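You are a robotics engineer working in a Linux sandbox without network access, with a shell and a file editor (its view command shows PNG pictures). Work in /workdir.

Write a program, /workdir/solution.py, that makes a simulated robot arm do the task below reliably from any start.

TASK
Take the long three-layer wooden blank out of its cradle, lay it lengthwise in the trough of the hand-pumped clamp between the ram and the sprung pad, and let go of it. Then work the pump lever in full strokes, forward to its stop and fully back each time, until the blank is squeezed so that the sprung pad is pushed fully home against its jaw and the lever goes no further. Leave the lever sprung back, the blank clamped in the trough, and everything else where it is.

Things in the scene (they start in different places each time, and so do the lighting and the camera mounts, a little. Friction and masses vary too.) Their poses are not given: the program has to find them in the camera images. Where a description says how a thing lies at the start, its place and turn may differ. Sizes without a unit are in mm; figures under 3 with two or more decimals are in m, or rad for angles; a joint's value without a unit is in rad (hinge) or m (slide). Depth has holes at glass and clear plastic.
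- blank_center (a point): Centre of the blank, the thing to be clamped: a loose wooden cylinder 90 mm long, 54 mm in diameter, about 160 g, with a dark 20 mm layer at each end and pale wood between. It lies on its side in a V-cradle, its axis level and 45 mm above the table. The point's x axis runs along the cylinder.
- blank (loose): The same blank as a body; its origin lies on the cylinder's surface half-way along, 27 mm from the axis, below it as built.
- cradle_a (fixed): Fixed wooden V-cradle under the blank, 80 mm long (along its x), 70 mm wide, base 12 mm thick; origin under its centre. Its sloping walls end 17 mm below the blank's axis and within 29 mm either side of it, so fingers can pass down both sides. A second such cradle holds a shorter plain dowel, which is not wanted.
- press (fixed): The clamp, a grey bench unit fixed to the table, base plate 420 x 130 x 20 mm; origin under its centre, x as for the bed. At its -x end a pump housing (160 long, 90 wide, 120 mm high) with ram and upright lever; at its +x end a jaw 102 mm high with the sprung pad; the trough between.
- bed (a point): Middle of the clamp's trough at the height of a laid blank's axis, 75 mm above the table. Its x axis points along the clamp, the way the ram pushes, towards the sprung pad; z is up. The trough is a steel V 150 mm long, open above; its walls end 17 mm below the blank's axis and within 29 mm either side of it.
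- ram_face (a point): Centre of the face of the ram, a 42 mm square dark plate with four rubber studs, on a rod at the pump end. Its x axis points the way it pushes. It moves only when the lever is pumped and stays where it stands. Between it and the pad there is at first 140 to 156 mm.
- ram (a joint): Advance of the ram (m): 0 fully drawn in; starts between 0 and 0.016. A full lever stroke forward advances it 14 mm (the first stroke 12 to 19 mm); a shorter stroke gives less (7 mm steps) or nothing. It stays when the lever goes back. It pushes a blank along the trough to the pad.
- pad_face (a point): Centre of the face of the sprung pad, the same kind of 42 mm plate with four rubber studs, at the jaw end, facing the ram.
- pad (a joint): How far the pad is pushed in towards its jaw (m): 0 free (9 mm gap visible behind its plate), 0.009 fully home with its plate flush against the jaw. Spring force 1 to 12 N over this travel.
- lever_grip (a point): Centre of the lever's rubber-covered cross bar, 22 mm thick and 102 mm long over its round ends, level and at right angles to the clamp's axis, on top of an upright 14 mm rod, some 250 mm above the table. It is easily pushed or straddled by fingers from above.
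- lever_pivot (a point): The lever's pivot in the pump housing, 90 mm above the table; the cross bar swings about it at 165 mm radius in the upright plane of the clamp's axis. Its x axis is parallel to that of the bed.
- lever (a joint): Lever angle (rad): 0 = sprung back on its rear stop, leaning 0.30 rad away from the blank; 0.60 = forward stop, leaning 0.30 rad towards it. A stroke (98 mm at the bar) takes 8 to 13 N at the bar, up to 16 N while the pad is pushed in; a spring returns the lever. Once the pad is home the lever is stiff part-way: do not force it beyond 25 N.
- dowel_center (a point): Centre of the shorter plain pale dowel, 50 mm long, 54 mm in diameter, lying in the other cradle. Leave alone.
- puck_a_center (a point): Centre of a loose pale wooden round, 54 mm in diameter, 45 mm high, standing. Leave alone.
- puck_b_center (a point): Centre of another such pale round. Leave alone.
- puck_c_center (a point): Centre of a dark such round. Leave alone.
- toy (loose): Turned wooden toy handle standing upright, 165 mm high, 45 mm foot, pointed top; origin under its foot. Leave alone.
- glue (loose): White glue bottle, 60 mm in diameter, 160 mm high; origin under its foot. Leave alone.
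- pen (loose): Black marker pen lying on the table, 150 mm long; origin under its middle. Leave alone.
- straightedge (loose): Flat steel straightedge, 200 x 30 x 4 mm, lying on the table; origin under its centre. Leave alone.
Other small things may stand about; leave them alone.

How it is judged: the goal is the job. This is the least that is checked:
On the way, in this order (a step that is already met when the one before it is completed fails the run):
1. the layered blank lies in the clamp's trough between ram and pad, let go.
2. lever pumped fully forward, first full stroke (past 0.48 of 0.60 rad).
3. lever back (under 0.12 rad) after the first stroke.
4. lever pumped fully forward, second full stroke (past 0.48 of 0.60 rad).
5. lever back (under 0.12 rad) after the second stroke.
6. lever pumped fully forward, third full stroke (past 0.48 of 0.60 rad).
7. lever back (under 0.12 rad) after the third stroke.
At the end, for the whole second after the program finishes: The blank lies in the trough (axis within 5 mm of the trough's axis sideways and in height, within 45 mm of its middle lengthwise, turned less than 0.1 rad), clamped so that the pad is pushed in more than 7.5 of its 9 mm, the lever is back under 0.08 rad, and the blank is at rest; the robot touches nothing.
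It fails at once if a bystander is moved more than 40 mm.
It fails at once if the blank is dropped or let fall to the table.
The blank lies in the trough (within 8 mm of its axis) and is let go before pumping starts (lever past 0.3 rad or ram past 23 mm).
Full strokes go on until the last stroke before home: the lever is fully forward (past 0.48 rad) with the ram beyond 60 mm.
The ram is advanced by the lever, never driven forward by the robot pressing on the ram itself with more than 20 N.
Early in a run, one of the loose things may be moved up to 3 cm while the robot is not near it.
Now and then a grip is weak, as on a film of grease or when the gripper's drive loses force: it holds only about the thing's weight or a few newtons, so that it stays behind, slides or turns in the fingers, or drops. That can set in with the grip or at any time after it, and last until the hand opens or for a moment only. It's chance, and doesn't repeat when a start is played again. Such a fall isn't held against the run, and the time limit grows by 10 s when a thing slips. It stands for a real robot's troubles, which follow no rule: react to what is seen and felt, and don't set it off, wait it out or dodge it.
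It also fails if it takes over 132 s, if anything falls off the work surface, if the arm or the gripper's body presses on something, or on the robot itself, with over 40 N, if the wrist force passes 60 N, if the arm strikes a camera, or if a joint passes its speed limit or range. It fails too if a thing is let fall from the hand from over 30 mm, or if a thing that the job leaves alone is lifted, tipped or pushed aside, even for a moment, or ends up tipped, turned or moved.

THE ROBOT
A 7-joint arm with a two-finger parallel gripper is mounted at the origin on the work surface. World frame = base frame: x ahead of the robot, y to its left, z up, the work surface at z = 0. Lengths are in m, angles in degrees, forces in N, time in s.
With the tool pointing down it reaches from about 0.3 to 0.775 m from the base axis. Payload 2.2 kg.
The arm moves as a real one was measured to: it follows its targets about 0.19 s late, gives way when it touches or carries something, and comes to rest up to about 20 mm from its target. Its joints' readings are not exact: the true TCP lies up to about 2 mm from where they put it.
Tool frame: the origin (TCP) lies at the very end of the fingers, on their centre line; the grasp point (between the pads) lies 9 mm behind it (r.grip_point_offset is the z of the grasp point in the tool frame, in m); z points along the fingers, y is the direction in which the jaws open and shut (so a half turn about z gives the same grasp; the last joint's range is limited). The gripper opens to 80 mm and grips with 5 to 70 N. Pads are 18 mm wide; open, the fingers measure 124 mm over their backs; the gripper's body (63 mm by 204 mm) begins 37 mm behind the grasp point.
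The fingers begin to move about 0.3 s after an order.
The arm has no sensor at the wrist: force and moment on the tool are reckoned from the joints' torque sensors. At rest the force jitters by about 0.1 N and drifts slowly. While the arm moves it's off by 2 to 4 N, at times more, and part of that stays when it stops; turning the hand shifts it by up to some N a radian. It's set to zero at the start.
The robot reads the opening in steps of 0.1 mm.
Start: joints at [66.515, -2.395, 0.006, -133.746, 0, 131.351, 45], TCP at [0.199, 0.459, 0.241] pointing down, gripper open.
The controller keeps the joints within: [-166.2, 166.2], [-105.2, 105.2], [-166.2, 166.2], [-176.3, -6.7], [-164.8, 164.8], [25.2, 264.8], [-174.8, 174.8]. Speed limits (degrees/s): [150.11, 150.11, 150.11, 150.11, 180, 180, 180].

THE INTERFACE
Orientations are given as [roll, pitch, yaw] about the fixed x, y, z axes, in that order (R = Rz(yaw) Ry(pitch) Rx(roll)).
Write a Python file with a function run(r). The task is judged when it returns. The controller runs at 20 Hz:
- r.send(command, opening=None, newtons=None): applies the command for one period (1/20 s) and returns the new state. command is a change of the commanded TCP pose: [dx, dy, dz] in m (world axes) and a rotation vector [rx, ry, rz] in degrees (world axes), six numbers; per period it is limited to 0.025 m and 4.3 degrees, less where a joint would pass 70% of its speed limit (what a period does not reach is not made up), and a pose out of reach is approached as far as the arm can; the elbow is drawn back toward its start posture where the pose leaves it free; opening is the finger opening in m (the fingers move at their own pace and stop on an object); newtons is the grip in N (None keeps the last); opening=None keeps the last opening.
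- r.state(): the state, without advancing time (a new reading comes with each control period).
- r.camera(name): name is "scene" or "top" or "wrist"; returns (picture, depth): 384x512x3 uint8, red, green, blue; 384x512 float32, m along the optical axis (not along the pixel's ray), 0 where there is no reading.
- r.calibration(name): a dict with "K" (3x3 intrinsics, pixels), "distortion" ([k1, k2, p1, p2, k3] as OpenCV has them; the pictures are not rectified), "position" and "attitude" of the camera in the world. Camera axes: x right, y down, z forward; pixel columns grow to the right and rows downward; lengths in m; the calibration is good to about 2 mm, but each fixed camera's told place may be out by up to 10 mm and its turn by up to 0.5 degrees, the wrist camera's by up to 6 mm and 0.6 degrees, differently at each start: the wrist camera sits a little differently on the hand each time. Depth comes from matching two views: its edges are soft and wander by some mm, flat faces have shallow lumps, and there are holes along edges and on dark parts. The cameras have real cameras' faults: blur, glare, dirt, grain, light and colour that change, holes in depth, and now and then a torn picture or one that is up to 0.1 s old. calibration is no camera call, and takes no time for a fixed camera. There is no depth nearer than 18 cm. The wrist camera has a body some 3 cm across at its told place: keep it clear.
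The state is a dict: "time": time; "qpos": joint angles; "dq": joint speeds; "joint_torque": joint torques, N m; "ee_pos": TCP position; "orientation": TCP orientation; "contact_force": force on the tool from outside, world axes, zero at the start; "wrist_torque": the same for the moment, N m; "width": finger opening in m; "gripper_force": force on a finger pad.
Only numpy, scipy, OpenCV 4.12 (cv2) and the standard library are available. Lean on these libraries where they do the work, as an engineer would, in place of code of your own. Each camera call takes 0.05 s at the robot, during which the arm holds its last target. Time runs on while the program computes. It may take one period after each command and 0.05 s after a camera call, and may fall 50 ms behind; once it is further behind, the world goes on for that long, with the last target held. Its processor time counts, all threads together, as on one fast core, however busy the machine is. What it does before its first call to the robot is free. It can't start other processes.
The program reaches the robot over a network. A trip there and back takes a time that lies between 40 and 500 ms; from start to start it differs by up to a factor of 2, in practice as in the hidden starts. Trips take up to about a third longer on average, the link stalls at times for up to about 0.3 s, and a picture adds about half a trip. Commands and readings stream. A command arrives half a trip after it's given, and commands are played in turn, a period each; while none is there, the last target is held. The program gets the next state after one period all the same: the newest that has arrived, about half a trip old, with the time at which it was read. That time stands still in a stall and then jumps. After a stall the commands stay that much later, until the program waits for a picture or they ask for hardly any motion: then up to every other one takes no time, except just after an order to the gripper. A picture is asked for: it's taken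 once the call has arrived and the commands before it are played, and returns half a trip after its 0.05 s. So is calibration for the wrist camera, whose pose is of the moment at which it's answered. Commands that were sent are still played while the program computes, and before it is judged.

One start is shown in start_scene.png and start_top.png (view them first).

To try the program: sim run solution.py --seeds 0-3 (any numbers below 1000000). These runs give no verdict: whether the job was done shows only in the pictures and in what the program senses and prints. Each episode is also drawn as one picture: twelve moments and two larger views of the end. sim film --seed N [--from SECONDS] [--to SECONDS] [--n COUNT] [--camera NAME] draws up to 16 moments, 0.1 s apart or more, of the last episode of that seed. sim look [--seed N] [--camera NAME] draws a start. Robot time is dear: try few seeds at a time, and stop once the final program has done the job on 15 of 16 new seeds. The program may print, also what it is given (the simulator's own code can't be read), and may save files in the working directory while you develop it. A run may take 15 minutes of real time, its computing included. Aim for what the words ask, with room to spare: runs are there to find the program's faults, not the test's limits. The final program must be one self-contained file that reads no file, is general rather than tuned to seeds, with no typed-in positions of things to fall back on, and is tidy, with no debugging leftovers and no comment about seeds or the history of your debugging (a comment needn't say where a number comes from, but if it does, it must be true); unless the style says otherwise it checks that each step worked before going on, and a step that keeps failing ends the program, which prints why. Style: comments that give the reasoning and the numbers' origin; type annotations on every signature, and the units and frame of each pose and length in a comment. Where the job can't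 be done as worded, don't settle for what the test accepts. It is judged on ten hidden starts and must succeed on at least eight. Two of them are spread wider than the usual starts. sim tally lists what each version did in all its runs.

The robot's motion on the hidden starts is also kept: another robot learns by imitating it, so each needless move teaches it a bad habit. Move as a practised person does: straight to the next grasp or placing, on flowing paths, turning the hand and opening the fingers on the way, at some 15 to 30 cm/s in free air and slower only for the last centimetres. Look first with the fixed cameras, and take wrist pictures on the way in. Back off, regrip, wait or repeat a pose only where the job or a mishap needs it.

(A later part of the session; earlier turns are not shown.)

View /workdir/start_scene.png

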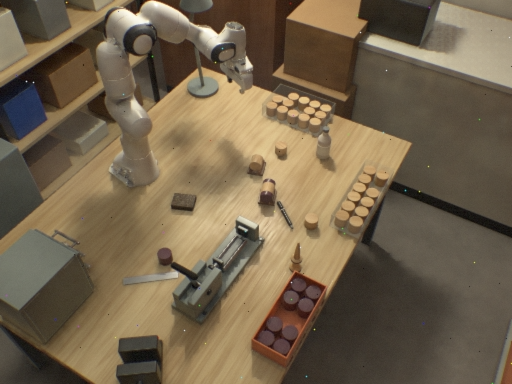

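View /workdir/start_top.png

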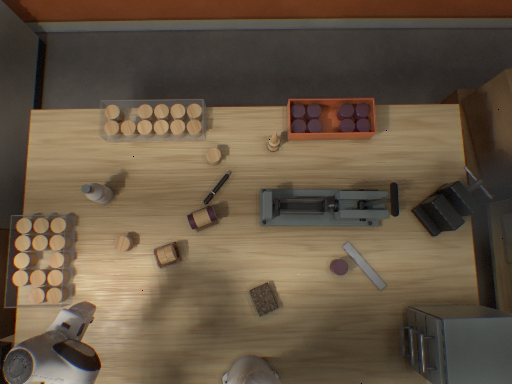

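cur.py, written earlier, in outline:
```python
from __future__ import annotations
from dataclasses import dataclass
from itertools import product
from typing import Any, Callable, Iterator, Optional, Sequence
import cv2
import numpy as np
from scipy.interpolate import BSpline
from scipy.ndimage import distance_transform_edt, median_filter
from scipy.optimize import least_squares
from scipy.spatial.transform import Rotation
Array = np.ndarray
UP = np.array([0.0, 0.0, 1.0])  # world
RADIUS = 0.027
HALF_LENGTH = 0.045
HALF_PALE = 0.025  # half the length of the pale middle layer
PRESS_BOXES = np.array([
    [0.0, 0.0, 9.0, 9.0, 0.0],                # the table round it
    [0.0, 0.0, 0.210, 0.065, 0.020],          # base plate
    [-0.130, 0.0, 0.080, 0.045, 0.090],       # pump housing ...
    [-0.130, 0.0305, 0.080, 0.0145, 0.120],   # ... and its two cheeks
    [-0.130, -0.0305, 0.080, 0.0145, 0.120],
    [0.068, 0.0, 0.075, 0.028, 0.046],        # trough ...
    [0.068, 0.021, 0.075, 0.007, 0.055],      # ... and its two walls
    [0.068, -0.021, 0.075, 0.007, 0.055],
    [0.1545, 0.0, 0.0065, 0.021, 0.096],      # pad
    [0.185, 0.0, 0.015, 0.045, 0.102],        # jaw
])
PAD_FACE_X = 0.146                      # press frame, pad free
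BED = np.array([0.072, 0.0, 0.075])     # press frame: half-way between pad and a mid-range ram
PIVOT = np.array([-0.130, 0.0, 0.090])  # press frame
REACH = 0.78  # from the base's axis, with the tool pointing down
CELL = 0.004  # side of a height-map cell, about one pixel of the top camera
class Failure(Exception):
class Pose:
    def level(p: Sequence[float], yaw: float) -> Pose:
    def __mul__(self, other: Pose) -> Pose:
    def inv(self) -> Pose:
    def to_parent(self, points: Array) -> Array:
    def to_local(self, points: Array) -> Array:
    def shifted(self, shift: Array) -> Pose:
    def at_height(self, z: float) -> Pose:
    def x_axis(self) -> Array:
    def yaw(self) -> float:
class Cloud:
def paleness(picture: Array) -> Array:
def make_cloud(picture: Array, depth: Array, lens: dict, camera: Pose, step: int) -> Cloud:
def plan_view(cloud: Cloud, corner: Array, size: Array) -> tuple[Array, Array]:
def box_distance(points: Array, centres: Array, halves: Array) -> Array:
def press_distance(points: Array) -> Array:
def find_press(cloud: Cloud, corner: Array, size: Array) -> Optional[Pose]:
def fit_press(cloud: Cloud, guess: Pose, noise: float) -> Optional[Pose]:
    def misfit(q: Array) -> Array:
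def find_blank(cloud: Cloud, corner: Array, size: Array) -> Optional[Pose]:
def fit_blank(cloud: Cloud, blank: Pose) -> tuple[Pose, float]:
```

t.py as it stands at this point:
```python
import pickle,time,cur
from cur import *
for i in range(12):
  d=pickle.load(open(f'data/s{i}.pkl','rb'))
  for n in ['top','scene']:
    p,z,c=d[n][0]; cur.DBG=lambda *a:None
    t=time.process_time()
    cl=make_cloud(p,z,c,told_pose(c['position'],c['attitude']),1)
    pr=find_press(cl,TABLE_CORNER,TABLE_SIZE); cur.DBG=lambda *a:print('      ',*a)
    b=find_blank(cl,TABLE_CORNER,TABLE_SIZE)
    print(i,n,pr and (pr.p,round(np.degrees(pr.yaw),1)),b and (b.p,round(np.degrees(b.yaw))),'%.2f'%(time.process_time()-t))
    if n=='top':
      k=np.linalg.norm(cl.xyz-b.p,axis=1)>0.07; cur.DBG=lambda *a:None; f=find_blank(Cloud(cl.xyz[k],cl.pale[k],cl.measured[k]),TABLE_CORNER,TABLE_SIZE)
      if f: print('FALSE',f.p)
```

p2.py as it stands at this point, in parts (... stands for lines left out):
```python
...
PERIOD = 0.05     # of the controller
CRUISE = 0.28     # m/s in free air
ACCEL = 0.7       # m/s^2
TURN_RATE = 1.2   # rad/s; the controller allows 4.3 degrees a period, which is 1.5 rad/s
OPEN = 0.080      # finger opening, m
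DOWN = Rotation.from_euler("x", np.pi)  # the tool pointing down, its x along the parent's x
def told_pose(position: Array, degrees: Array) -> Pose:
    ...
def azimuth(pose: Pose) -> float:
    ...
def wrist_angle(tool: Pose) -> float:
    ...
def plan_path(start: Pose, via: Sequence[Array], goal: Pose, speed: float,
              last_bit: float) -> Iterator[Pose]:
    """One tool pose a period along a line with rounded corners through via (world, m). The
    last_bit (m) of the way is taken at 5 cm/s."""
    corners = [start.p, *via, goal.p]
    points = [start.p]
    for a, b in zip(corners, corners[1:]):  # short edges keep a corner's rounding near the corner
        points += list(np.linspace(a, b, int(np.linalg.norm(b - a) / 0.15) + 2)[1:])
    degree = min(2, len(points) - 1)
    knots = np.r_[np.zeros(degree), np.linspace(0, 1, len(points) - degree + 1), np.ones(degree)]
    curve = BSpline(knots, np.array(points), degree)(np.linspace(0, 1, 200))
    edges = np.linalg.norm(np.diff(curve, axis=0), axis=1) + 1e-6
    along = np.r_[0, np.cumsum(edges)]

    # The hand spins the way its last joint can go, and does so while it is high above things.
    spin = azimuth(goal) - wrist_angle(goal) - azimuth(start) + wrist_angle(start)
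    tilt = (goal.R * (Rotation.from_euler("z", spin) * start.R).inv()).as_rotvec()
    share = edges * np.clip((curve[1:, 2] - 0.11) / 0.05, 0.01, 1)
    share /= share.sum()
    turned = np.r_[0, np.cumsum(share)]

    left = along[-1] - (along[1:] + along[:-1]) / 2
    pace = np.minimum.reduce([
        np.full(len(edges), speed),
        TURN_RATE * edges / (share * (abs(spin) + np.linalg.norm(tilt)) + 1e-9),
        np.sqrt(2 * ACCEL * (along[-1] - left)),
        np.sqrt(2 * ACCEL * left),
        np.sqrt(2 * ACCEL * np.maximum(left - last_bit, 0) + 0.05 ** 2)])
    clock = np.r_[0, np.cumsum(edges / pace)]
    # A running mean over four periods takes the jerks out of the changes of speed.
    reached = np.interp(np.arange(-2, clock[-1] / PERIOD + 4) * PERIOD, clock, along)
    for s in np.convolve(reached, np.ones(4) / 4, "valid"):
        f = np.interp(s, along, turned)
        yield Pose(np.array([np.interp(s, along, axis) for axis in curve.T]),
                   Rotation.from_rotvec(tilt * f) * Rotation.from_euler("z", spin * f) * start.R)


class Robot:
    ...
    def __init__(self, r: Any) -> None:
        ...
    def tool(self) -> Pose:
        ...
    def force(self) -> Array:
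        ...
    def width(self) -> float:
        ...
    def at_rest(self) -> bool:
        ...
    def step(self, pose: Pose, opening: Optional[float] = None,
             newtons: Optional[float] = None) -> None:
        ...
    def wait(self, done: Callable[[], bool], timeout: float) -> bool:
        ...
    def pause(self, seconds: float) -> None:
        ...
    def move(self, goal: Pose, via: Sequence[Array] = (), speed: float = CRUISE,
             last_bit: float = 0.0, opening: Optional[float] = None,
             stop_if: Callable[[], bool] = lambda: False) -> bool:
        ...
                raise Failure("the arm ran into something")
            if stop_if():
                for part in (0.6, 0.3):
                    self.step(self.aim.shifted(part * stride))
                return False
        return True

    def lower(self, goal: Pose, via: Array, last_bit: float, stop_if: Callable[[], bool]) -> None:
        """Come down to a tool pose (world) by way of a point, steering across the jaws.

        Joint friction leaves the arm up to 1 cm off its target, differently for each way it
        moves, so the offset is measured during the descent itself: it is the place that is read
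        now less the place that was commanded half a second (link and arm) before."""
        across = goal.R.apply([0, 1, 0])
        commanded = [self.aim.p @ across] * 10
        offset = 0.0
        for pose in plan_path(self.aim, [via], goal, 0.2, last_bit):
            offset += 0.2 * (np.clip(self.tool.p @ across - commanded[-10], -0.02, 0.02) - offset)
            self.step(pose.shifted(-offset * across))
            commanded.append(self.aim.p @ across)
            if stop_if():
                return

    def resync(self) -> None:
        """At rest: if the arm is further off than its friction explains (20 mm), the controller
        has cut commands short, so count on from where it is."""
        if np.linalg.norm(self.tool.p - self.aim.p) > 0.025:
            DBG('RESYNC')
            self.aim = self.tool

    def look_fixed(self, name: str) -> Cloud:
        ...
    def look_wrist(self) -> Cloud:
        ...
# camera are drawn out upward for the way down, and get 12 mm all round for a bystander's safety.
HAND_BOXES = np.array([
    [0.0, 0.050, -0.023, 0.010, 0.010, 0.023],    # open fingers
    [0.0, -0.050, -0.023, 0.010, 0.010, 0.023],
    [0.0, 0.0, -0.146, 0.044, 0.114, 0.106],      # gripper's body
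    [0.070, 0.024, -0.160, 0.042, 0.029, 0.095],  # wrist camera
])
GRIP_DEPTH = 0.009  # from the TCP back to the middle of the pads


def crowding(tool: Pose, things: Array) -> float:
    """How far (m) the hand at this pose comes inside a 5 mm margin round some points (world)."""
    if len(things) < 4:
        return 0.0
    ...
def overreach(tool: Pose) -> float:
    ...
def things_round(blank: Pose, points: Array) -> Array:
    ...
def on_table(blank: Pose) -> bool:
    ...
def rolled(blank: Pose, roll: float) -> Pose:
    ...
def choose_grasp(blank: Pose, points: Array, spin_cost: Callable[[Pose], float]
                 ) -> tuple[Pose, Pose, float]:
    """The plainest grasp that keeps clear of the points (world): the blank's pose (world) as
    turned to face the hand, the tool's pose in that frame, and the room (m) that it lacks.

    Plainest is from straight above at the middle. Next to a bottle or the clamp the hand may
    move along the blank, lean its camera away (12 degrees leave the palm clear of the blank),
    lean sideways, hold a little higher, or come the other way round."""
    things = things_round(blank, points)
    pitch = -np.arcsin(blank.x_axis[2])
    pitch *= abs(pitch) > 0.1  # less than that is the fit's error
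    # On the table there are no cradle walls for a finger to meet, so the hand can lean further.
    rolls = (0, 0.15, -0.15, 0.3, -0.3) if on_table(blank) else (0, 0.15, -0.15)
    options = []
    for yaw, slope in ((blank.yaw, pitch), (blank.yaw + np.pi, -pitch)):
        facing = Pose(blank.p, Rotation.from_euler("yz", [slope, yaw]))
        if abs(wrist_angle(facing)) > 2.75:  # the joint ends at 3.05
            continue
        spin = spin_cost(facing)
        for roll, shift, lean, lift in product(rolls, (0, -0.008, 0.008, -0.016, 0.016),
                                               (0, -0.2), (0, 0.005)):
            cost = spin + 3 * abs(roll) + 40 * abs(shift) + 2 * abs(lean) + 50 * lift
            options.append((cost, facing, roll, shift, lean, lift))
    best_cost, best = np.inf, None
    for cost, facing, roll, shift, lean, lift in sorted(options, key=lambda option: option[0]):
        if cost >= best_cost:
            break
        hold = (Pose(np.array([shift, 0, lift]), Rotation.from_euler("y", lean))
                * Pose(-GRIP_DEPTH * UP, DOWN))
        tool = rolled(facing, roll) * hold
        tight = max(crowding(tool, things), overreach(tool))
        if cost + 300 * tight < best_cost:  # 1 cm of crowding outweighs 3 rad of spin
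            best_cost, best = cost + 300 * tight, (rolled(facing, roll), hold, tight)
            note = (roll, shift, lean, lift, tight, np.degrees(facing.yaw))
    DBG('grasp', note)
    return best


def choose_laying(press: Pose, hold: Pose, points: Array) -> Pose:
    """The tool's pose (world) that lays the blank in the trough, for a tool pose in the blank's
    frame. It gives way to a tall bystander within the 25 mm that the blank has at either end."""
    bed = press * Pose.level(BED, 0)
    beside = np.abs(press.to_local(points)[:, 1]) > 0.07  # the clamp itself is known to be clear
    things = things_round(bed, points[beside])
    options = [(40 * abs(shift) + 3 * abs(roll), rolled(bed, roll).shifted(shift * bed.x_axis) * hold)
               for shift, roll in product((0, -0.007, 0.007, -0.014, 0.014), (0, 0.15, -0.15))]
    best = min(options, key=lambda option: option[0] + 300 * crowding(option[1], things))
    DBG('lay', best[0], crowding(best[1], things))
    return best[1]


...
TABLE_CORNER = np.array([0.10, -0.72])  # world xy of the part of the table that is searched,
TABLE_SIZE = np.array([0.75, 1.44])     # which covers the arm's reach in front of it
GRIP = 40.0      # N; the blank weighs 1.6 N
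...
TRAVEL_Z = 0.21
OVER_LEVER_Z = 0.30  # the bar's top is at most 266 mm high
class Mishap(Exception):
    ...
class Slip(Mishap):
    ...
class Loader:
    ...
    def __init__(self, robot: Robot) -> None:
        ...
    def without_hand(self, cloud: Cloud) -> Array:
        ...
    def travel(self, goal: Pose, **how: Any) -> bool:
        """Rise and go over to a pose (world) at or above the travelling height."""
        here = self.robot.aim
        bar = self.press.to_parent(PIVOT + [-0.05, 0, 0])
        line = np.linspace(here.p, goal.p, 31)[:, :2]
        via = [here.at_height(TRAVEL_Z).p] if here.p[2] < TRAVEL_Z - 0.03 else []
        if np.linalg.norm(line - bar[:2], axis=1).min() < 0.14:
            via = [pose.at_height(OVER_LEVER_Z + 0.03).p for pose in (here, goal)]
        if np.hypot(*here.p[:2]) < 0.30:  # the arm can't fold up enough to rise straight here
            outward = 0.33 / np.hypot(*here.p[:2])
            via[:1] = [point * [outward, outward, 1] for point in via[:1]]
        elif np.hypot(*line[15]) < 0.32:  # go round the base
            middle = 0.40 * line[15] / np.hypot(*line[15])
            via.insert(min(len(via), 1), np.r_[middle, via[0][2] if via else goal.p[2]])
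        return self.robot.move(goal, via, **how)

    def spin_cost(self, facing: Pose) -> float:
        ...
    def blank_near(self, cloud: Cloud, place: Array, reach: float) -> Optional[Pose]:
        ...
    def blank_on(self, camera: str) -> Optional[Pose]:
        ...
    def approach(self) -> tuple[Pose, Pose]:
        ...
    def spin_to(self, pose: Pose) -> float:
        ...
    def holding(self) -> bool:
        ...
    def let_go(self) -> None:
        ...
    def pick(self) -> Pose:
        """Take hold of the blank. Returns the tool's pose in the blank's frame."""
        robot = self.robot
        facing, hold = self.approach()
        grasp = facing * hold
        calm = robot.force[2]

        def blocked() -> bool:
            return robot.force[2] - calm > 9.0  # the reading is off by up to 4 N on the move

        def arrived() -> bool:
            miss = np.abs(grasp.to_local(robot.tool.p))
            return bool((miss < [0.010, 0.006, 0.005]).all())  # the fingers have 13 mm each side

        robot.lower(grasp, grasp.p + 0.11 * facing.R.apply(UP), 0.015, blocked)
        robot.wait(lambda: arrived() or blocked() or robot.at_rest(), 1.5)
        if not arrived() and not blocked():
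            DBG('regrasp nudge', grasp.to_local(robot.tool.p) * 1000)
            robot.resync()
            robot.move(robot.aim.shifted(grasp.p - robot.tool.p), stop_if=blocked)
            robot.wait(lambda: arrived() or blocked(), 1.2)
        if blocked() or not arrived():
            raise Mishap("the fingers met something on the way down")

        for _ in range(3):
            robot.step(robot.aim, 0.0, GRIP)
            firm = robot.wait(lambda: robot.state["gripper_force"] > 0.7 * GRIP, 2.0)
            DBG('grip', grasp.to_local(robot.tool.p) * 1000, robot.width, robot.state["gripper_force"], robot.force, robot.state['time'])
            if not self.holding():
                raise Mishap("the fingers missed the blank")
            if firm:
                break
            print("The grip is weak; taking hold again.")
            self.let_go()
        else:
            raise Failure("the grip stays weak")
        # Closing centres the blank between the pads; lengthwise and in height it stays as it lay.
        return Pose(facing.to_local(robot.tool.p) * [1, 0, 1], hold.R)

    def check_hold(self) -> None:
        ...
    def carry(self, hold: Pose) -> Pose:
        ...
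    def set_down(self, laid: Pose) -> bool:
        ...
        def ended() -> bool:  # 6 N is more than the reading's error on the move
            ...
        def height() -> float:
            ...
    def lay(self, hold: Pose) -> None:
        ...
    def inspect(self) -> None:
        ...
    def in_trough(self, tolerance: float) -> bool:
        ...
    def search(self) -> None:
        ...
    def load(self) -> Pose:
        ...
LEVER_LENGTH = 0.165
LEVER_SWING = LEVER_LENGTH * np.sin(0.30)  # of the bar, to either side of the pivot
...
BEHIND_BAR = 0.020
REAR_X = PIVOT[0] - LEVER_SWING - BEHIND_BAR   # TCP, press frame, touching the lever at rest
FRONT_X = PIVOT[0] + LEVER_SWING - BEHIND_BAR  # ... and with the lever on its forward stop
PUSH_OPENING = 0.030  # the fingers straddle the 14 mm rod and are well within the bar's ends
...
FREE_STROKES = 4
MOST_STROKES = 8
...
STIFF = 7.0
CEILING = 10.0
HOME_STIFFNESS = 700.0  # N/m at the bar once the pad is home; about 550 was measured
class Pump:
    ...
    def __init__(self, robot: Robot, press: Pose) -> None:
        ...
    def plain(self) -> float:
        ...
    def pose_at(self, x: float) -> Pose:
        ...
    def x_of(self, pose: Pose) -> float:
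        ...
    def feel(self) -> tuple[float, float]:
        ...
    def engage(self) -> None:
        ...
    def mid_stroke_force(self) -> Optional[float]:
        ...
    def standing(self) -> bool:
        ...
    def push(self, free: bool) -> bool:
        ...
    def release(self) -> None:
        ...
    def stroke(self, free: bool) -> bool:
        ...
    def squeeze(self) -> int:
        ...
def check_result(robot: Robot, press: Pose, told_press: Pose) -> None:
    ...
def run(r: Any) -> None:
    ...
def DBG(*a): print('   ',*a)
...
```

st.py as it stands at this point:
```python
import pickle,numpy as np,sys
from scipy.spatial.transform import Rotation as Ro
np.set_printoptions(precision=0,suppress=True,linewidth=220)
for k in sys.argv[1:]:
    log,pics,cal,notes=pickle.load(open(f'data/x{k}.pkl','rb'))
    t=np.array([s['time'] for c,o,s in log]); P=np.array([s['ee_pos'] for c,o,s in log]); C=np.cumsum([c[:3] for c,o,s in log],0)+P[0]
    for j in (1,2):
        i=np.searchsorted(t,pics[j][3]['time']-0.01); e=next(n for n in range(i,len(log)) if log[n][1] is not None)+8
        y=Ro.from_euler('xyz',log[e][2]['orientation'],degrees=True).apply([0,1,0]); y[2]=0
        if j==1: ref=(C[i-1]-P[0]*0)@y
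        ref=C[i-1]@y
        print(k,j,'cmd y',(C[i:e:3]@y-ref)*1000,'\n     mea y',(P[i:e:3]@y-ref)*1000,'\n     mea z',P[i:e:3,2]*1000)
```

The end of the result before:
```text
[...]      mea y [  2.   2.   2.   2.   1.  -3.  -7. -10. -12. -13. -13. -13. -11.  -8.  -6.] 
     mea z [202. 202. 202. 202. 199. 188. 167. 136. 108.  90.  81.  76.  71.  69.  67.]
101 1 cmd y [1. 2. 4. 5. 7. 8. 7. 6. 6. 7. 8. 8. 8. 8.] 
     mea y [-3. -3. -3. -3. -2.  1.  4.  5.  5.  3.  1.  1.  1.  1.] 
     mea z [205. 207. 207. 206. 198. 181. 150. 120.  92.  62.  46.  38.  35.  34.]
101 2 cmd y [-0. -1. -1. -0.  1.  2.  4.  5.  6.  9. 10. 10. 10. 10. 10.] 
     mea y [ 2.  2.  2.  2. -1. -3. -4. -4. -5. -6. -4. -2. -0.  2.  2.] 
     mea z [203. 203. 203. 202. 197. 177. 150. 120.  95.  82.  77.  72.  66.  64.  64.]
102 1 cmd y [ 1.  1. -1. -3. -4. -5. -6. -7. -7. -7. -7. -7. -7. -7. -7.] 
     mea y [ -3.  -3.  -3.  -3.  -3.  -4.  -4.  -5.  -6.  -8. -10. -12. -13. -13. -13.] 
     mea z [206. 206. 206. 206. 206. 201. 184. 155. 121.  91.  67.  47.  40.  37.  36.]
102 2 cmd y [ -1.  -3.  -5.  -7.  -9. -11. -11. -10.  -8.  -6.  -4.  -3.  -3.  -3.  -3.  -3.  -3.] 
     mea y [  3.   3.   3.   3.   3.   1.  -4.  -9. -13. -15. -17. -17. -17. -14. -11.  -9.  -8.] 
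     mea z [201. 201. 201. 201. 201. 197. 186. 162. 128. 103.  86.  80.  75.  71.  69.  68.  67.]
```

```bash
cd /workdir; python3 - <<'E'
def rep(s,a,b):
    assert s.count(a)==1,(s.count(a),a)
    return s.replace(a,b)
def between(s,a,b,new):
    i=s.index(a); j=s.index(b,i); return s[:i]+new+s[j:]
s=open('p2.py').read()
s=between(s,"    def lower(","    def resync(",'''    def lower(self, goal: Pose, via: Array, last_bit: float, stop_if: Callable[[], bool]) -> None:
        """Come down to a tool pose by way of a point (both world). Joint friction was measured
        to end a descent 5 to 8 mm nearer the base than its target, so aim that much further."""
        out = 0.006 * np.array([np.cos(azimuth(goal)), np.sin(azimuth(goal)), 0.0])
        self.move(goal.shifted(out), [via + out], 0.2, last_bit, stop_if=stop_if)

''')
s=rep(s,"grasp.p + 0.11 * facing.R.apply(UP)","grasp.to_parent(-0.11 * UP)")
s=between(s,"    # On the table there are no cradle","    options = []",'''    # Sideways the hand can lean until its lower finger meets the table or the cradle's wall.
    rolls = [roll for roll in ROLLS if abs(roll) < 0.35 or not on_table(blank)]
''')
s=between(s,"        for roll, shift, lean, lift in product(","    best_cost, best",'''        for roll, shift, lean, lift in product(rolls, np.arange(-3, 4) * 0.008, (0, -0.2), (0, 0.005)):
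            if lift or abs(roll) < 0.2:
                cost = spin + 3 * abs(roll) + 40 * abs(shift) + 2 * abs(lean) + 50 * lift
                options.append((cost, facing, roll, shift, lean, lift))
''')
s=rep(s,"GRIP_DEPTH = 0.009","ROLLS = (0.0, 0.15, -0.15, 0.3, -0.3, 0.42, -0.42)  # of the hand about the blank's axis\nGRIP_DEPTH = 0.009")
s=rep(s,"(0, 0.15, -0.15))]","ROLLS)]")
s=rep(s,'''        via = [here.at_height(TRAVEL_Z).p] if here.p[2] < TRAVEL_Z - 0.03 else []
''','''        rise = TRAVEL_Z - here.p[2]  # out along the fingers, the way the hand came in
        via = [here.to_parent(-rise * UP)] if rise > 0.03 else []
''')
s=rep(s,"+ 0.05 ** 2)","+ 0.04 ** 2)").replace("taken at 5 cm/s","taken at 4 cm/s")
open('p2.py','w').write(s)
E
cat p1.py p2.py > cur.py; cat > t.py <<'E'
import pickle,time,cur,sys
from cur import *
for k in (104,103,3,4):
    log,pics,cal,notes=pickle.load(open(f'data/x{k}.pkl','rb'))
    c,s0=cal['wrist']; m=told_pose(s0['ee_pos'],s0['orientation']).inv()*told_pose(c['position'],c['attitude'])
    ct=cal['top'][0]; top=make_cloud(pics[0][1],pics[0][2],ct,told_pose(ct['position'],ct['attitude']),1); b0=find_blank(top,TABLE_CORNER,TABLE_SIZE)
    n,p,z,s=pics[1]; cl=make_cloud(p,z,c,told_pose(s['ee_pos'],s['orientation'])*m,2); b=find_blank(cl,b0.p[:2]-.2,np.full(2,.4))
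    ov=top.xyz[top.measured]+(b.p-b0.p)*[1,1,0]
    for pts in (cl.xyz[cl.measured],ov[ov[:,2]>0.085],np.vstack([ov[ov[:,2]>0.085],cl.xyz[cl.measured]])):
        t=time.process_time(); choose_grasp(b,pts,lambda f:abs(wrist_angle(f))*2); print(k,time.process_time()-t)
E
python3 t.py; cat cur.py | sed -n '275,1100p'
```

```text
    blank cand 0.7126685976982117 0.9062800838914659 [0.5   0.456 0.043]
    blank cand 0.9304730296134949 0.8944016651293354 [0.502 0.453 0.045]
    grasp (-0.42, np.float64(0.0), 0, 0.005, 0.0, np.float64(88.64520082227466))
104 0.021487317999999922
    grasp (-0.42, np.float64(0.0), 0, 0.005, 0.0, np.float64(88.64520082227466))
104 0.010564194000000082
    grasp (-0.42, np.float64(0.0), 0, 0.005, 0.0, np.float64(88.64520082227466))
104 0.025679059999999865
    blank cand 0.9138930439949036 0.9662998590243821 [0.568 0.186 0.042]
    blank cand 0.9248482584953308 0.9175085013437787 [0.575 0.177 0.045]
    grasp (0.15, np.float64(-0.016), -0.2, 0.005, np.float64(0.0024021690993240416), np.float64(90.53960332537416))
103 0.051822349000000045
    grasp (0.15, np.float64(0.0), 0, 0, np.float64(0.00031615918864975456), np.float64(90.53960332537416))
103 0.0021744200000002323
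    grasp (0.15, np.float64(-0.016), -0.2, 0.005, np.float64(0.0024021690993240416), np.float64(90.53960332537416))
103 0.055257902000000136
    blank cand 0.8795686364173889 0.9374461425691026 [0.576 0.35  0.045]
    blank cand 0.9199354648590088 0.9027077651172184 [0.574 0.354 0.045]
    grasp (0.0, np.float64(0.0), 0, 0.005, 0.0, np.float64(76.85016294234597))
3 0.002968910999999963
    grasp (0.0, np.float64(-0.008), 0, 0, 0.0, np.float64(76.85016294234597))
3 0.001691430999999799
    grasp (0.0, np.float64(-0.008), 0, 0, 0.0, np.float64(76.85016294234597))
3 0.003821711000000061
    blank cand 0.8341369032859802 0.9666075416472116 [0.572 0.254 0.043]
    blank cand 0.9247744083404541 0.8681641974223991 [0.575 0.255 0.045]
    grasp (0.0, np.float64(0.0), 0, 0, np.float64(0.00035799915139537574), np.float64(69.75126788183394))
4 0.0029483809999999444
    grasp (0.0, np.float64(0.0), 0, 0, 0.0, np.float64(69.75126788183394))
4 0.0010525000000001228
    grasp (0.0, np.float64(0.0), 0, 0, np.float64(0.00035799915139537574), np.float64(69.75126788183394))
4 0.0033107409999999504
        blank = blank.shifted(blank.x_axis * shifts[match.argmax()])
    return blank, float(match.max())


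# ------------------------------------------------------------------------------------------------
# Moving
# ------------------------------------------------------------------------------------------------

PERIOD = 0.05     # of the controller
CRUISE = 0.28     # m/s in free air
ACCEL = 0.7       # m/s^2
TURN_RATE = 1.2   # rad/s; the controller allows 4.3 degrees a period, which is 1.5 rad/s
OPEN = 0.080      # finger opening, m
DOWN = Rotation.from_euler("x", np.pi)  # the tool pointing down, its x along the parent's x


def told_pose(position: Array, degrees: Array) -> Pose:
    """A world pose from the robot's form of it: m, and roll, pitch, yaw in degrees."""
    return Pose(np.array(position, float), Rotation.from_euler("xyz", degrees, degrees=True))


def azimuth(pose: Pose) -> float:
    return float(np.arctan2(pose.p[1], pose.p[0]))


def wrist_angle(tool: Pose) -> float:
    """The last joint's angle for a tool pose that points down. It is 45 degrees when the tool's
    x axis points away from the base, as the start posture shows."""
    return (np.pi / 4 + azimuth(tool) - tool.yaw + np.pi) % (2 * np.pi) - np.pi


def plan_path(start: Pose, via: Sequence[Array], goal: Pose, speed: float,
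              last_bit: float) -> Iterator[Pose]:
    """One tool pose a period along a line with rounded corners through via (world, m). The
    last_bit (m) of the way is taken at 4 cm/s."""
    corners = [start.p, *via, goal.p]
    points = [start.p]
    for a, b in zip(corners, corners[1:]):  # short edges keep a corner's rounding near the corner
        points += list(np.linspace(a, b, int(np.linalg.norm(b - a) / 0.15) + 2)[1:])
    degree = min(2, len(points) - 1)
    knots = np.r_[np.zeros(degree), np.linspace(0, 1, len(points) - degree + 1), np.ones(degree)]
    curve = BSpline(knots, np.array(points), degree)(np.linspace(0, 1, 200))
    edges = np.linalg.norm(np.diff(curve, axis=0), axis=1) + 1e-6
    along = np.r_[0, np.cumsum(edges)]

    # The hand spins the way its last joint can go, and does so while it is high above things.
    spin = azimuth(goal) - wrist_angle(goal) - azimuth(start) + wrist_angle(start)
    tilt = (goal.R * (Rotation.from_euler("z", spin) * start.R).inv()).as_rotvec()
    share = edges * np.clip((curve[1:, 2] - 0.11) / 0.05, 0.01, 1)
    share /= share.sum()
    turned = np.r_[0, np.cumsum(share)]

    left = along[-1] - (along[1:] + along[:-1]) / 2
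    pace = np.minimum.reduce([
        np.full(len(edges), speed),
        TURN_RATE * edges / (share * (abs(spin) + np.linalg.norm(tilt)) + 1e-9),
        np.sqrt(2 * ACCEL * (along[-1] - left)),
        np.sqrt(2 * ACCEL * left),
        np.sqrt(2 * ACCEL * np.maximum(left - last_bit, 0) + 0.04 ** 2)])
    clock = np.r_[0, np.cumsum(edges / pace)]
    # A running mean over four periods takes the jerks out of the changes of speed.
    reached = np.interp(np.arange(-2, clock[-1] / PERIOD + 4) * PERIOD, clock, along)
    for s in np.convolve(reached, np.ones(4) / 4, "valid"):
        f = np.interp(s, along, turned)
        yield Pose(np.array([np.interp(s, along, axis) for axis in curve.T]),
                   Rotation.from_rotvec(tilt * f) * Rotation.from_euler("z", spin * f) * start.R)


class Robot:
    """The arm, its hand and the cameras, with absolute poses in place of steps."""

    def __init__(self, r: Any) -> None:
        self.r = r
        # The wrist camera's place on the hand is asked for once, which saves a trip a picture.
        self.wrist_lens = r.calibration("wrist")
        self.state = r.state()
        self.wrist_mount = self.tool.inv() * told_pose(self.wrist_lens["position"],
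                                                       self.wrist_lens["attitude"])  # tool frame
        self.aim = self.tool  # world: where the commands so far should bring the tool

    @property
    def tool(self) -> Pose:
        return told_pose(self.state["ee_pos"], self.state["orientation"])

    @property
    def force(self) -> Array:
        return np.array(self.state["contact_force"])  # world

    @property
    def width(self) -> float:
        return float(self.state["width"])

    def at_rest(self) -> bool:
        return bool(np.abs(self.state["dq"]).max() < 1.0)  # degrees/s, about 1 cm/s at the tool

    def step(self, pose: Pose, opening: Optional[float] = None,
             newtons: Optional[float] = None) -> None:
        turn = (pose.R * self.aim.R.inv()).as_rotvec(degrees=True)
        self.state = self.r.send([*(pose.p - self.aim.p), *turn], opening, newtons)
        self.aim = pose

    def wait(self, done: Callable[[], bool], timeout: float) -> bool:
        for _ in range(round(timeout / PERIOD)):
            if done():
                return True
            self.step(self.aim)
        return done()

    def pause(self, seconds: float) -> None:
        self.wait(lambda: False, seconds)

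    def move(self, goal: Pose, via: Sequence[Array] = (), speed: float = CRUISE,
             last_bit: float = 0.0, opening: Optional[float] = None,
             stop_if: Callable[[], bool] = lambda: False) -> bool:
        """Go to a tool pose (world); False if stop_if cut the move short."""
        too_hard = np.linalg.norm(self.force) + 20.0
        for pose in plan_path(self.aim, via, goal, speed, last_bit):
            stride = pose.p - self.aim.p
            self.step(pose, opening)
            opening = None
            if np.linalg.norm(self.force) > too_hard:
                for back in np.linspace(self.aim.p, self.tool.p, 10):
                    self.step(Pose(back, self.aim.R))
                raise Failure("the arm ran into something")
            if stop_if():
                for part in (0.6, 0.3):
                    self.step(self.aim.shifted(part * stride))
                return False
        return True

    def lower(self, goal: Pose, via: Array, last_bit: float, stop_if: Callable[[], bool]) -> None:
        """Come down to a tool pose by way of a point (both world). Joint friction was measured
        to end a descent 5 to 8 mm nearer the base than its target, so aim that much further."""
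        out = 0.006 * np.array([np.cos(azimuth(goal)), np.sin(azimuth(goal)), 0.0])
        self.move(goal.shifted(out), [via + out], 0.2, last_bit, stop_if=stop_if)

    def resync(self) -> None:
        """At rest: if the arm is further off than its friction explains (20 mm), the controller
        has cut commands short, so count on from where it is."""
        if np.linalg.norm(self.tool.p - self.aim.p) > 0.025:
            DBG('RESYNC')
            self.aim = self.tool

    def look_fixed(self, name: str) -> Cloud:
        picture, depth = self.r.camera(name)
        self.state = self.r.state()
        lens = self.r.calibration(name)
        return make_cloud(picture, depth, lens, told_pose(lens["position"], lens["attitude"]), 1)

    def look_wrist(self) -> Cloud:
        # The arm runs 0.19 s late, and the picture has to go with a known pose.
        self.pause(0.25)
        picture, depth = self.r.camera("wrist")
        self.state = self.r.state()
        DBG('bias', (self.tool.p - self.aim.p) * 1000, np.abs(self.state["dq"]).max(), self.state['time'])
        if np.abs(self.state["dq"]).max() < 3.0:
            self.resync()
        return make_cloud(picture, depth, self.wrist_lens, self.tool * self.wrist_mount, 2)


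# ------------------------------------------------------------------------------------------------
# Choosing how to hold the blank
# ------------------------------------------------------------------------------------------------

# The hand as boxes, tool frame: centre, half sizes. Sizes are the robot's stated ones; body and
# camera are drawn out upward for the way down, and get 12 mm all round for a bystander's safety.
HAND_BOXES = np.array([
    [0.0, 0.050, -0.023, 0.010, 0.010, 0.023],    # open fingers
    [0.0, -0.050, -0.023, 0.010, 0.010, 0.023],
    [0.0, 0.0, -0.146, 0.044, 0.114, 0.106],      # gripper's body
    [0.070, 0.024, -0.160, 0.042, 0.029, 0.095],  # wrist camera
])
ROLLS = (0.0, 0.15, -0.15, 0.3, -0.3, 0.42, -0.42)  # of the hand about the blank's axis
GRIP_DEPTH = 0.009  # from the TCP back to the middle of the pads


def crowding(tool: Pose, things: Array) -> float:
    """How far (m) the hand at this pose comes inside a 5 mm margin round some points (world)."""
    if len(things) < 4:
        return 0.0
    gaps = box_distance(tool.to_local(things), HAND_BOXES[:, :3], HAND_BOXES[:, 3:])
    return max(0.0, 0.005 - np.partition(gaps, 3)[3])  # a few stray points don't count


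def overreach(tool: Pose) -> float:
    """How far (m) the wrist, 0.21 m behind the TCP, is outside the ring that the arm can reach."""
    radius = np.hypot(*tool.to_parent(-0.21 * UP)[:2])
    return max(0.0, radius - REACH + 0.02, 0.30 - radius)


def things_round(blank: Pose, points: Array) -> Array:
    """Those points (world) that the hand might meet when it holds a blank at this pose."""
    local = blank.to_local(points)
    own = (np.abs(local) < [HALF_LENGTH + 0.012, 0.040, 0.040]).all(1)  # with its blurred edges
    near = points[~own & (np.hypot(local[:, 0], local[:, 1]) < 0.17)
                  & (points[:, 2] > blank.p[2] - 0.018) & (points[:, 2] < 0.28)]
    return near[np.unique(np.rint(near / 0.005), axis=0, return_index=True)[1]]


def on_table(blank: Pose) -> bool:
    return bool(blank.p[2] < RADIUS + 0.008)


def rolled(blank: Pose, roll: float) -> Pose:
    return Pose(blank.p, blank.R * Rotation.from_euler("x", roll))


def choose_grasp(blank: Pose, points: Array, spin_cost: Callable[[Pose], float]
                 ) -> tuple[Pose, Pose, float]:
    """The plainest grasp that keeps clear of the points (world): the blank's pose (world) as
    turned to face the hand, the tool's pose in that frame, and the room (m) that it lacks.

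    Plainest is from straight above at the middle. Next to a bottle or the clamp the hand may
    move along the blank, lean its camera away (12 degrees leave the palm clear of the blank),
    lean sideways, hold a little higher, or come the other way round."""
    things = things_round(blank, points)
    pitch = -np.arcsin(blank.x_axis[2])
    pitch *= abs(pitch) > 0.1  # less than that is the fit's error
    # Sideways the hand can lean until its lower finger meets the table or the cradle's wall.
    rolls = [roll for roll in ROLLS if abs(roll) < 0.35 or not on_table(blank)]
    options = []
    for yaw, slope in ((blank.yaw, pitch), (blank.yaw + np.pi, -pitch)):
        facing = Pose(blank.p, Rotation.from_euler("yz", [slope, yaw]))
        if abs(wrist_angle(facing)) > 2.75:  # the joint ends at 3.05
            continue
        spin = spin_cost(facing)
        for roll, shift, lean, lift in product(rolls, np.arange(-3, 4) * 0.008, (0, -0.2), (0, 0.005)):
            if lift or abs(roll) < 0.2:
                cost = spin + 3 * abs(roll) + 40 * abs(shift) + 2 * abs(lean) + 50 * lift
                options.append((cost, facing, roll, shift, lean, lift))
    best_cost, best = np.inf, None
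    for cost, facing, roll, shift, lean, lift in sorted(options, key=lambda option: option[0]):
        if cost >= best_cost:
            break
        hold = (Pose(np.array([shift, 0, lift]), Rotation.from_euler("y", lean))
                * Pose(-GRIP_DEPTH * UP, DOWN))
        tool = rolled(facing, roll) * hold
        tight = max(crowding(tool, things), overreach(tool))
        if cost + 300 * tight < best_cost:  # 1 cm of crowding outweighs 3 rad of spin
            best_cost, best = cost + 300 * tight, (rolled(facing, roll), hold, tight)
            note = (roll, shift, lean, lift, tight, np.degrees(facing.yaw))
    DBG('grasp', note)
    return best


def choose_laying(press: Pose, hold: Pose, points: Array) -> Pose:
    """The tool's pose (world) that lays the blank in the trough, for a tool pose in the blank's
    frame. It gives way to a tall bystander within the 25 mm that the blank has at either end."""
    bed = press * Pose.level(BED, 0)
    beside = np.abs(press.to_local(points)[:, 1]) > 0.07  # the clamp itself is known to be clear
    things = things_round(bed, points[beside])
    options = [(40 * abs(shift) + 3 * abs(roll), rolled(bed, roll).shifted(shift * bed.x_axis) * hold)
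               for shift, roll in product((0, -0.007, 0.007, -0.014, 0.014), ROLLS)]
    best = min(options, key=lambda option: option[0] + 300 * crowding(option[1], things))
    DBG('lay', best[0], crowding(best[1], things))
    return best[1]


# ------------------------------------------------------------------------------------------------
# Loading the clamp
# ------------------------------------------------------------------------------------------------

TABLE_CORNER = np.array([0.10, -0.72])  # world xy of the part of the table that is searched,
TABLE_SIZE = np.array([0.75, 1.44])     # which covers the arm's reach in front of it
< truncated lines 297-494 >
...obot = self.robot
        laid = self.carry(hold)
        for shift in (0.0, -0.018, 0.018):  # it may have slid lengthwise in the fingers
            if self.set_down(laid.shifted(shift * self.press.x_axis)):
                break
            robot.move(laid.shifted(0.09 * UP))
        else:
            raise Failure("the blank doesn't go in between ram and pad")
        if robot.tool.p[2] - robot.aim.p[2] > 0.015:  # or the hand would spring down as it opens
            robot.move(robot.aim.at_height(robot.tool.p[2] - 0.008))
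        self.let_go()

    def inspect(self) -> None:
        """Look at the blank and the whole clamp from a pose on the way to the lever."""
        view = self.press * Pose(np.array([0.0, 0.0, OVER_LEVER_Z]), DOWN)
        self.travel(view)
        for _ in range(3):
            cloud = self.robot.look_wrist()
            press = fit_press(cloud, self.press, 0.0015)
            blank = self.blank_near(cloud, self.press.to_parent(BED), 0.15)
            if press and blank:
                self.press, self.blank = press, blank
                DBG('in trough', press.to_local(blank.p) * 1000, press.R.inv().apply(blank.x_axis))
                return
        raise Mishap("the blank is not to be seen in the clamp")

    def in_trough(self, tolerance: float) -> bool:
        """Whether the blank lies along the trough, within tolerance (m) of its axis."""
        off = self.press.to_local(self.blank.p) - BED
        aligned = np.linalg.norm(np.cross(self.blank.x_axis, self.press.x_axis)) < 20 * tolerance
        return bool(aligned and abs(off[0]) < 0.045 and np.abs(off[1:]).max() < tolerance)

    def search(self) -> None:
        """Find the blank after a mishap: from where the hand is, else with the arm drawn back."""
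        robot = self.robot
        robot.move(robot.aim.at_height(max(robot.aim.p[2], TRAVEL_Z)), opening=OPEN)
        blank = self.blank_near(robot.look_wrist(), robot.tool.p, 0.35)
        blank = blank or self.blank_on("top") or self.blank_on("scene")
        if blank is None:
            self.travel(self.start)
            robot.pause(0.2)
            blank = self.blank_on("top") or self.blank_on("scene") or self.blank_on("top")
        if blank is None:
            raise Failure("the blank is not to be seen lying on its side within reach")
        self.blank = blank

    def load(self) -> Pose:
        """Returns the clamp's pose (world) once the blank is seen lying free in its trough."""
        needs_moving = True
        for _ in range(5):
            try:
                if needs_moving:
                    self.lay(self.pick())
                self.inspect()
                if self.in_trough(0.005):
                    return self.press
                print("The blank lies askew in the clamp; laying it again.")
                needs_moving = True
            except Mishap as mishap:
                print(f"At {self.robot.state['time']:.1f} s {mishap}; trying again.")
                moved = np.linalg.norm((self.robot.tool.p - self.blank.p)[:2])
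                if not (isinstance(mishap, Slip) and moved < 0.03):  # else it stayed behind
                    self.search()
                needs_moving = not self.in_trough(0.02)  # it may have fallen into place
        raise Failure("the blank is still not in the trough after five tries")


# ------------------------------------------------------------------------------------------------
# Pumping
# ------------------------------------------------------------------------------------------------

LEVER_LENGTH = 0.165
LEVER_SWING = LEVER_LENGTH * np.sin(0.30)  # of the bar, to either side of the pivot
# The sides of the fingers push the bar from behind and its spring brings it back, so nothing
# depends on a grip. The TCP is then half a bar (11 mm) and half a finger (9 mm) behind its centre.
BEHIND_BAR = 0.020
REAR_X = PIVOT[0] - LEVER_SWING - BEHIND_BAR   # TCP, press frame, touching the lever at rest
FRONT_X = PIVOT[0] + LEVER_SWING - BEHIND_BAR  # ... and with the lever on its forward stop
PUSH_OPENING = 0.030  # the fingers straddle the 14 mm rod and are well within the bar's ends
# The pad is home with the ram at 156 - 90 + 9 = 75 mm. Four strokes bring it to at most
# 16 + 19 + 3 * 14 = 77 mm and six to at least 82 mm.
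FREE_STROKES = 4
MOST_STROKES = 8
# Forces above that of a plain stroke (8 to 13 N), which cancels the force reading's offset.
# The pad's spring adds up to 3 N, so 7 N more means that it is home; 10 N more stays under 25 N.
STIFF = 7.0
CEILING = 10.0
HOME_STIFFNESS = 700.0  # N/m at the bar once the pad is home; about 550 was measured


class Pump:
    """Works the lever. All x are the TCP's in the press frame, m; forces are along that x.

    The arm is a spring of some 400 N/m, and its readings are up to 0.7 s behind the commands:
    too late to stop on a force alone. So the target is kept no further ahead of the place that
    the lever is known to reach than the force allowed would bend the arm."""

    def __init__(self, robot: Robot, press: Pose) -> None:
        self.robot, self.press = robot, press
        self.trace: list[tuple[float, float, float]] = []  # this stroke's time, x and force
        self.zero = 0.0                     # the force reading with nothing touched
        self.plain_forces: list[float] = []  # mid-stroke, of the full strokes so far
        self.stop_x = FRONT_X    # the forward stop, until the first stroke has felt it
        self.stiffness = 420.0   # N/m of the arm, likewise; 380 to 510 were measured
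        # Near the end of its reach the hand leans outward, which brings the wrist (0.21 m above
        # the TCP) back within 0.75 m of the base.
        rear = press.to_parent(np.array([REAR_X - 0.02, 0, 0]))
        lean = np.clip(1 - 0.75 / np.linalg.norm(rear), 0, 0.07) / 0.21
        self.attitude = Rotation.from_rotvec(lean * np.cross(rear, UP)) * press.R * DOWN

    @property
    def plain(self) -> float:
        """The force of a plain stroke; at first the middle of the stated 8 to 13 N."""
        return float(np.median(self.plain_forces or [10.5]))

    def pose_at(self, x: float) -> Pose:
        """The tool's pose (world) with the fingertips 18 mm below the bar's centre on its arc,
        which leaves 17 mm between the bar and the gripper's body."""
        swing = np.clip(x + BEHIND_BAR - PIVOT[0], -LEVER_SWING, LEVER_SWING)
        z = PIVOT[2] + np.sqrt(LEVER_LENGTH ** 2 - swing ** 2) - 0.018
        return Pose(self.press.to_parent(np.array([x, 0, z])), self.attitude)

    def x_of(self, pose: Pose) -> float:
        return float(self.press.to_local(pose.p)[0])

    def feel(self) -> tuple[float, float]:
        """Note the newest reading. Returns x and the force, the latter freed of its jitter."""
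        time, x = self.robot.state["time"], self.x_of(self.robot.tool)
        if not self.trace or time > self.trace[-1][0]:
            self.trace.append((time, x, -self.robot.force @ self.press.x_axis - self.zero))
        return x, float(np.median([force for _, _, force in self.trace[-3:]]))

    def engage(self) -> None:
        """Go over the bar and down behind it."""
        robot = self.robot
        behind = self.pose_at(REAR_X - 0.018)
        via = [behind.at_height(OVER_LEVER_Z + 0.005).p - 0.012 * self.press.x_axis]
        if robot.aim.p[2] < OVER_LEVER_Z - 0.02:
            via.insert(0, robot.aim.at_height(OVER_LEVER_Z + 0.02).p)
        robot.move(behind, via, last_bit=0.01, opening=PUSH_OPENING)
        if not robot.wait(lambda: robot.tool.p[2] < behind.p[2] + 0.006 or robot.at_rest(), 2.0):
            raise Failure("the hand doesn't get down behind the lever")
        DBG('engaged', self.press.R.inv().apply(robot.tool.p - behind.p) * 1000, robot.force, robot.state['time'])
        self.zero = -robot.force @ self.press.x_axis

    def mid_stroke_force(self) -> Optional[float]:
        """The force past the lever's slack and short of its stop, once that part is done."""
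        _, x, force = np.array(self.trace).T
        middle = (x > REAR_X + 0.035) & (x < FRONT_X - 0.020)
        done = x.max() > FRONT_X - 0.020 and middle.any()
        return float(np.median(force[middle])) if done else None

    def standing(self) -> bool:
        """Whether the hand has gained less than 0.7 mm in the last 0.2 s."""
        time, x, _ = np.array(self.trace).T
        return bool(x[-1] - np.interp(time[-1] - 0.2, time, x) < 0.0007)

    def push(self, free: bool) -> bool:
        """Push the lever forward: True at its stop, False where it turns stiff before that.
        free says that it can't turn stiff in this stroke, which may then be brisk."""
        self.trace = []
        x, force = self.feel()
        aim, speed = self.x_of(self.robot.aim), 0.0
        for _ in range(round(15.0 / PERIOD)):
            # 4 N to spare press the lever on its stop, with another 2 N for the pad's spring.
            limit = self.stop_x + (self.plain + (4.0 if free else 6.0)) / self.stiffness
            wanted = (limit - aim) / 0.28  # slows down, so as not to knock on the stop
            if not free:
                most = self.plain + CEILING
                give = most / self.stiffness + (most - max(force, self.plain)) / HOME_STIFFNESS
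                wanted = min(wanted, (x + give - aim) / 0.3)
            # Beyond a limit the target only creeps on, which adds 2 N before the force is read.
            speed = min(np.clip(wanted, 0.008, 0.18), speed + ACCEL * PERIOD)
            aim += speed * PERIOD
            self.robot.step(self.pose_at(aim))
            x, force = self.feel()

            if x > self.stop_x + 0.025:
                raise Mishap("the fingers missed the lever")
            if self.plain_forces:
                at_stop = x > self.stop_x - 0.002
            else:
                plain = self.mid_stroke_force()
                at_stop = plain is not None and self.standing() and force > plain + 2.0
            if at_stop or force > self.plain + (CEILING if free else STIFF):
                # Stiff within 2 cm of the stop is still a full stroke, and the next one decides.
                return x > self.stop_x - 0.020
        raise Failure("the lever neither reaches its stop nor turns stiff")

    def release(self) -> None:
        """Draw back until the fingers are clear of the lever on its rear stop."""
        robot = self.robot
        rest = self.stop_x - 2 * LEVER_SWING
        clear = self.pose_at(rest - 0.014)
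        for pose in plan_path(robot.aim, [], clear, 0.2, 0.0):
            robot.step(self.pose_at(self.x_of(pose)))
            self.feel()
        for _ in range(round(4.0 / PERIOD)):
            if self.feel()[0] < rest - 0.003:
                return
            sticks = robot.at_rest()  # the joints' friction can hold the arm short of its target
            robot.step(robot.aim.shifted(-0.001 * sticks * self.press.x_axis))
        raise Failure("the hand doesn't get clear of the lever")

    def stroke(self, free: bool) -> bool:
        """One stroke forward and back; True if it went all the way to the stop."""
        full = self.push(free)
        plain, furthest_aim = self.mid_stroke_force(), self.x_of(self.robot.aim)
        self.release()
        _, x, force = np.array(self.trace).T
        DBG('stroke full %d plain %s maxx %.1f peak %.1f aim %.1f t %.1f' % (full, plain, x.max()*1000, force.max(), furthest_aim*1000, self.robot.state['time']), 'k', force.max()/(furthest_aim - x.max()), 'r', np.hypot(*self.robot.tool.p[:2]))
        if full and free and plain is not None:
            if not self.plain_forces:
                self.stop_x = float(x.max())
                pressed = median_filter(force, 5).max()  # without the knock on the stop
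                self.stiffness = float(np.clip(pressed / (furthest_aim - x.max()), 350, 600))
                DBG('K', self.stiffness)
            self.plain_forces.append(plain)
        return full

    def squeeze(self) -> int:
        """Pump until the lever goes no further, then lift the hand. Returns the full strokes."""
        self.engage()
        self.robot.r.note(press=self.press, t=self.robot.state['time'])  # DBG
        strokes = misses = 0
        while strokes < MOST_STROKES:
            try:
                if not self.stroke(free=strokes < FREE_STROKES):
                    break
                strokes += 1
            except Mishap as mishap:
                misses += 1
                if misses > 2:
                    raise Failure(f"{mishap} three times") from mishap
                print(f"At {self.robot.state['time']:.1f} s {mishap}; going behind it again.")
                self.engage()
        self.robot.move(self.robot.aim.at_height(OVER_LEVER_Z).shifted(-0.015 * self.press.x_axis))
        if strokes < FREE_STROKES - 1:
            raise Failure(f"the lever jams after {strokes} strokes, too soon for the pad to be home")
        if strokes == MOST_STROKES:
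            raise Failure(f"the lever is still not stiff after {strokes} strokes")
        return strokes


def check_result(robot: Robot, press: Pose, told_press: Pose) -> None:
    """Look, without moving, whether the lever is back and the blank is up at the jaw. The two
    poses are the clamp's (world) as the wrist camera and as the top camera place it."""
    cloud = robot.look_wrist()
    x, y, z = (press.to_local(cloud.xyz[cloud.measured]) - PIVOT).T
    rod = (np.abs(y) < 0.008) & (z > 0.045) & (z < 0.12) & (np.abs(x) < 0.06)
    if rod.sum() > 20:
        # The camera sees the rod's front, 7 mm ahead of its axis.
        angle = 0.30 + np.median(np.arctan2(x[rod] - 0.007, z[rod]))
        if angle > 0.12:
            raise Failure(f"the lever has not sprung back, it stands at {angle:.2f} rad")
        print(f"The lever is back, at {angle:.2f} rad.")
    else:
        print("The lever could not be seen for a last check.")

    blank = find_blank(robot.look_fixed("top"), press.to_parent(BED)[:2] - 0.15, np.full(2, 0.3))
    if blank:
        home = BED * [0, 1, 1] + [PAD_FACE_X + 0.009 - HALF_LENGTH, 0, 0]  # press frame
        off = np.linalg.norm(told_press.to_local(blank.p) - home)
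        if off > 0.015:  # the top camera is good to about half of that
            raise Failure(f"the blank is seen {off * 1000:.0f} mm from its clamped place")
        print(f"The blank is at the jaw, seen {off * 1000:.0f} mm from its clamped place.")
    else:
        print("The blank could not be seen for a last check.")


def run(r: Any) -> None:
    try:
        robot = Robot(r)
        loader = Loader(robot)
        press = loader.load()
        strokes = Pump(robot, press).squeeze()
        print(f"The lever turned stiff after {strokes} full strokes: the pad is home.")
        check_result(robot, press, loader.told_press)
        r.after = (robot, press)  # DBG
    except Failure as failure:
        print(f"Stopped: {failure}.")

def DBG(*a): print('   ',*a)
np.set_printoptions(precision=3,suppress=True)
```

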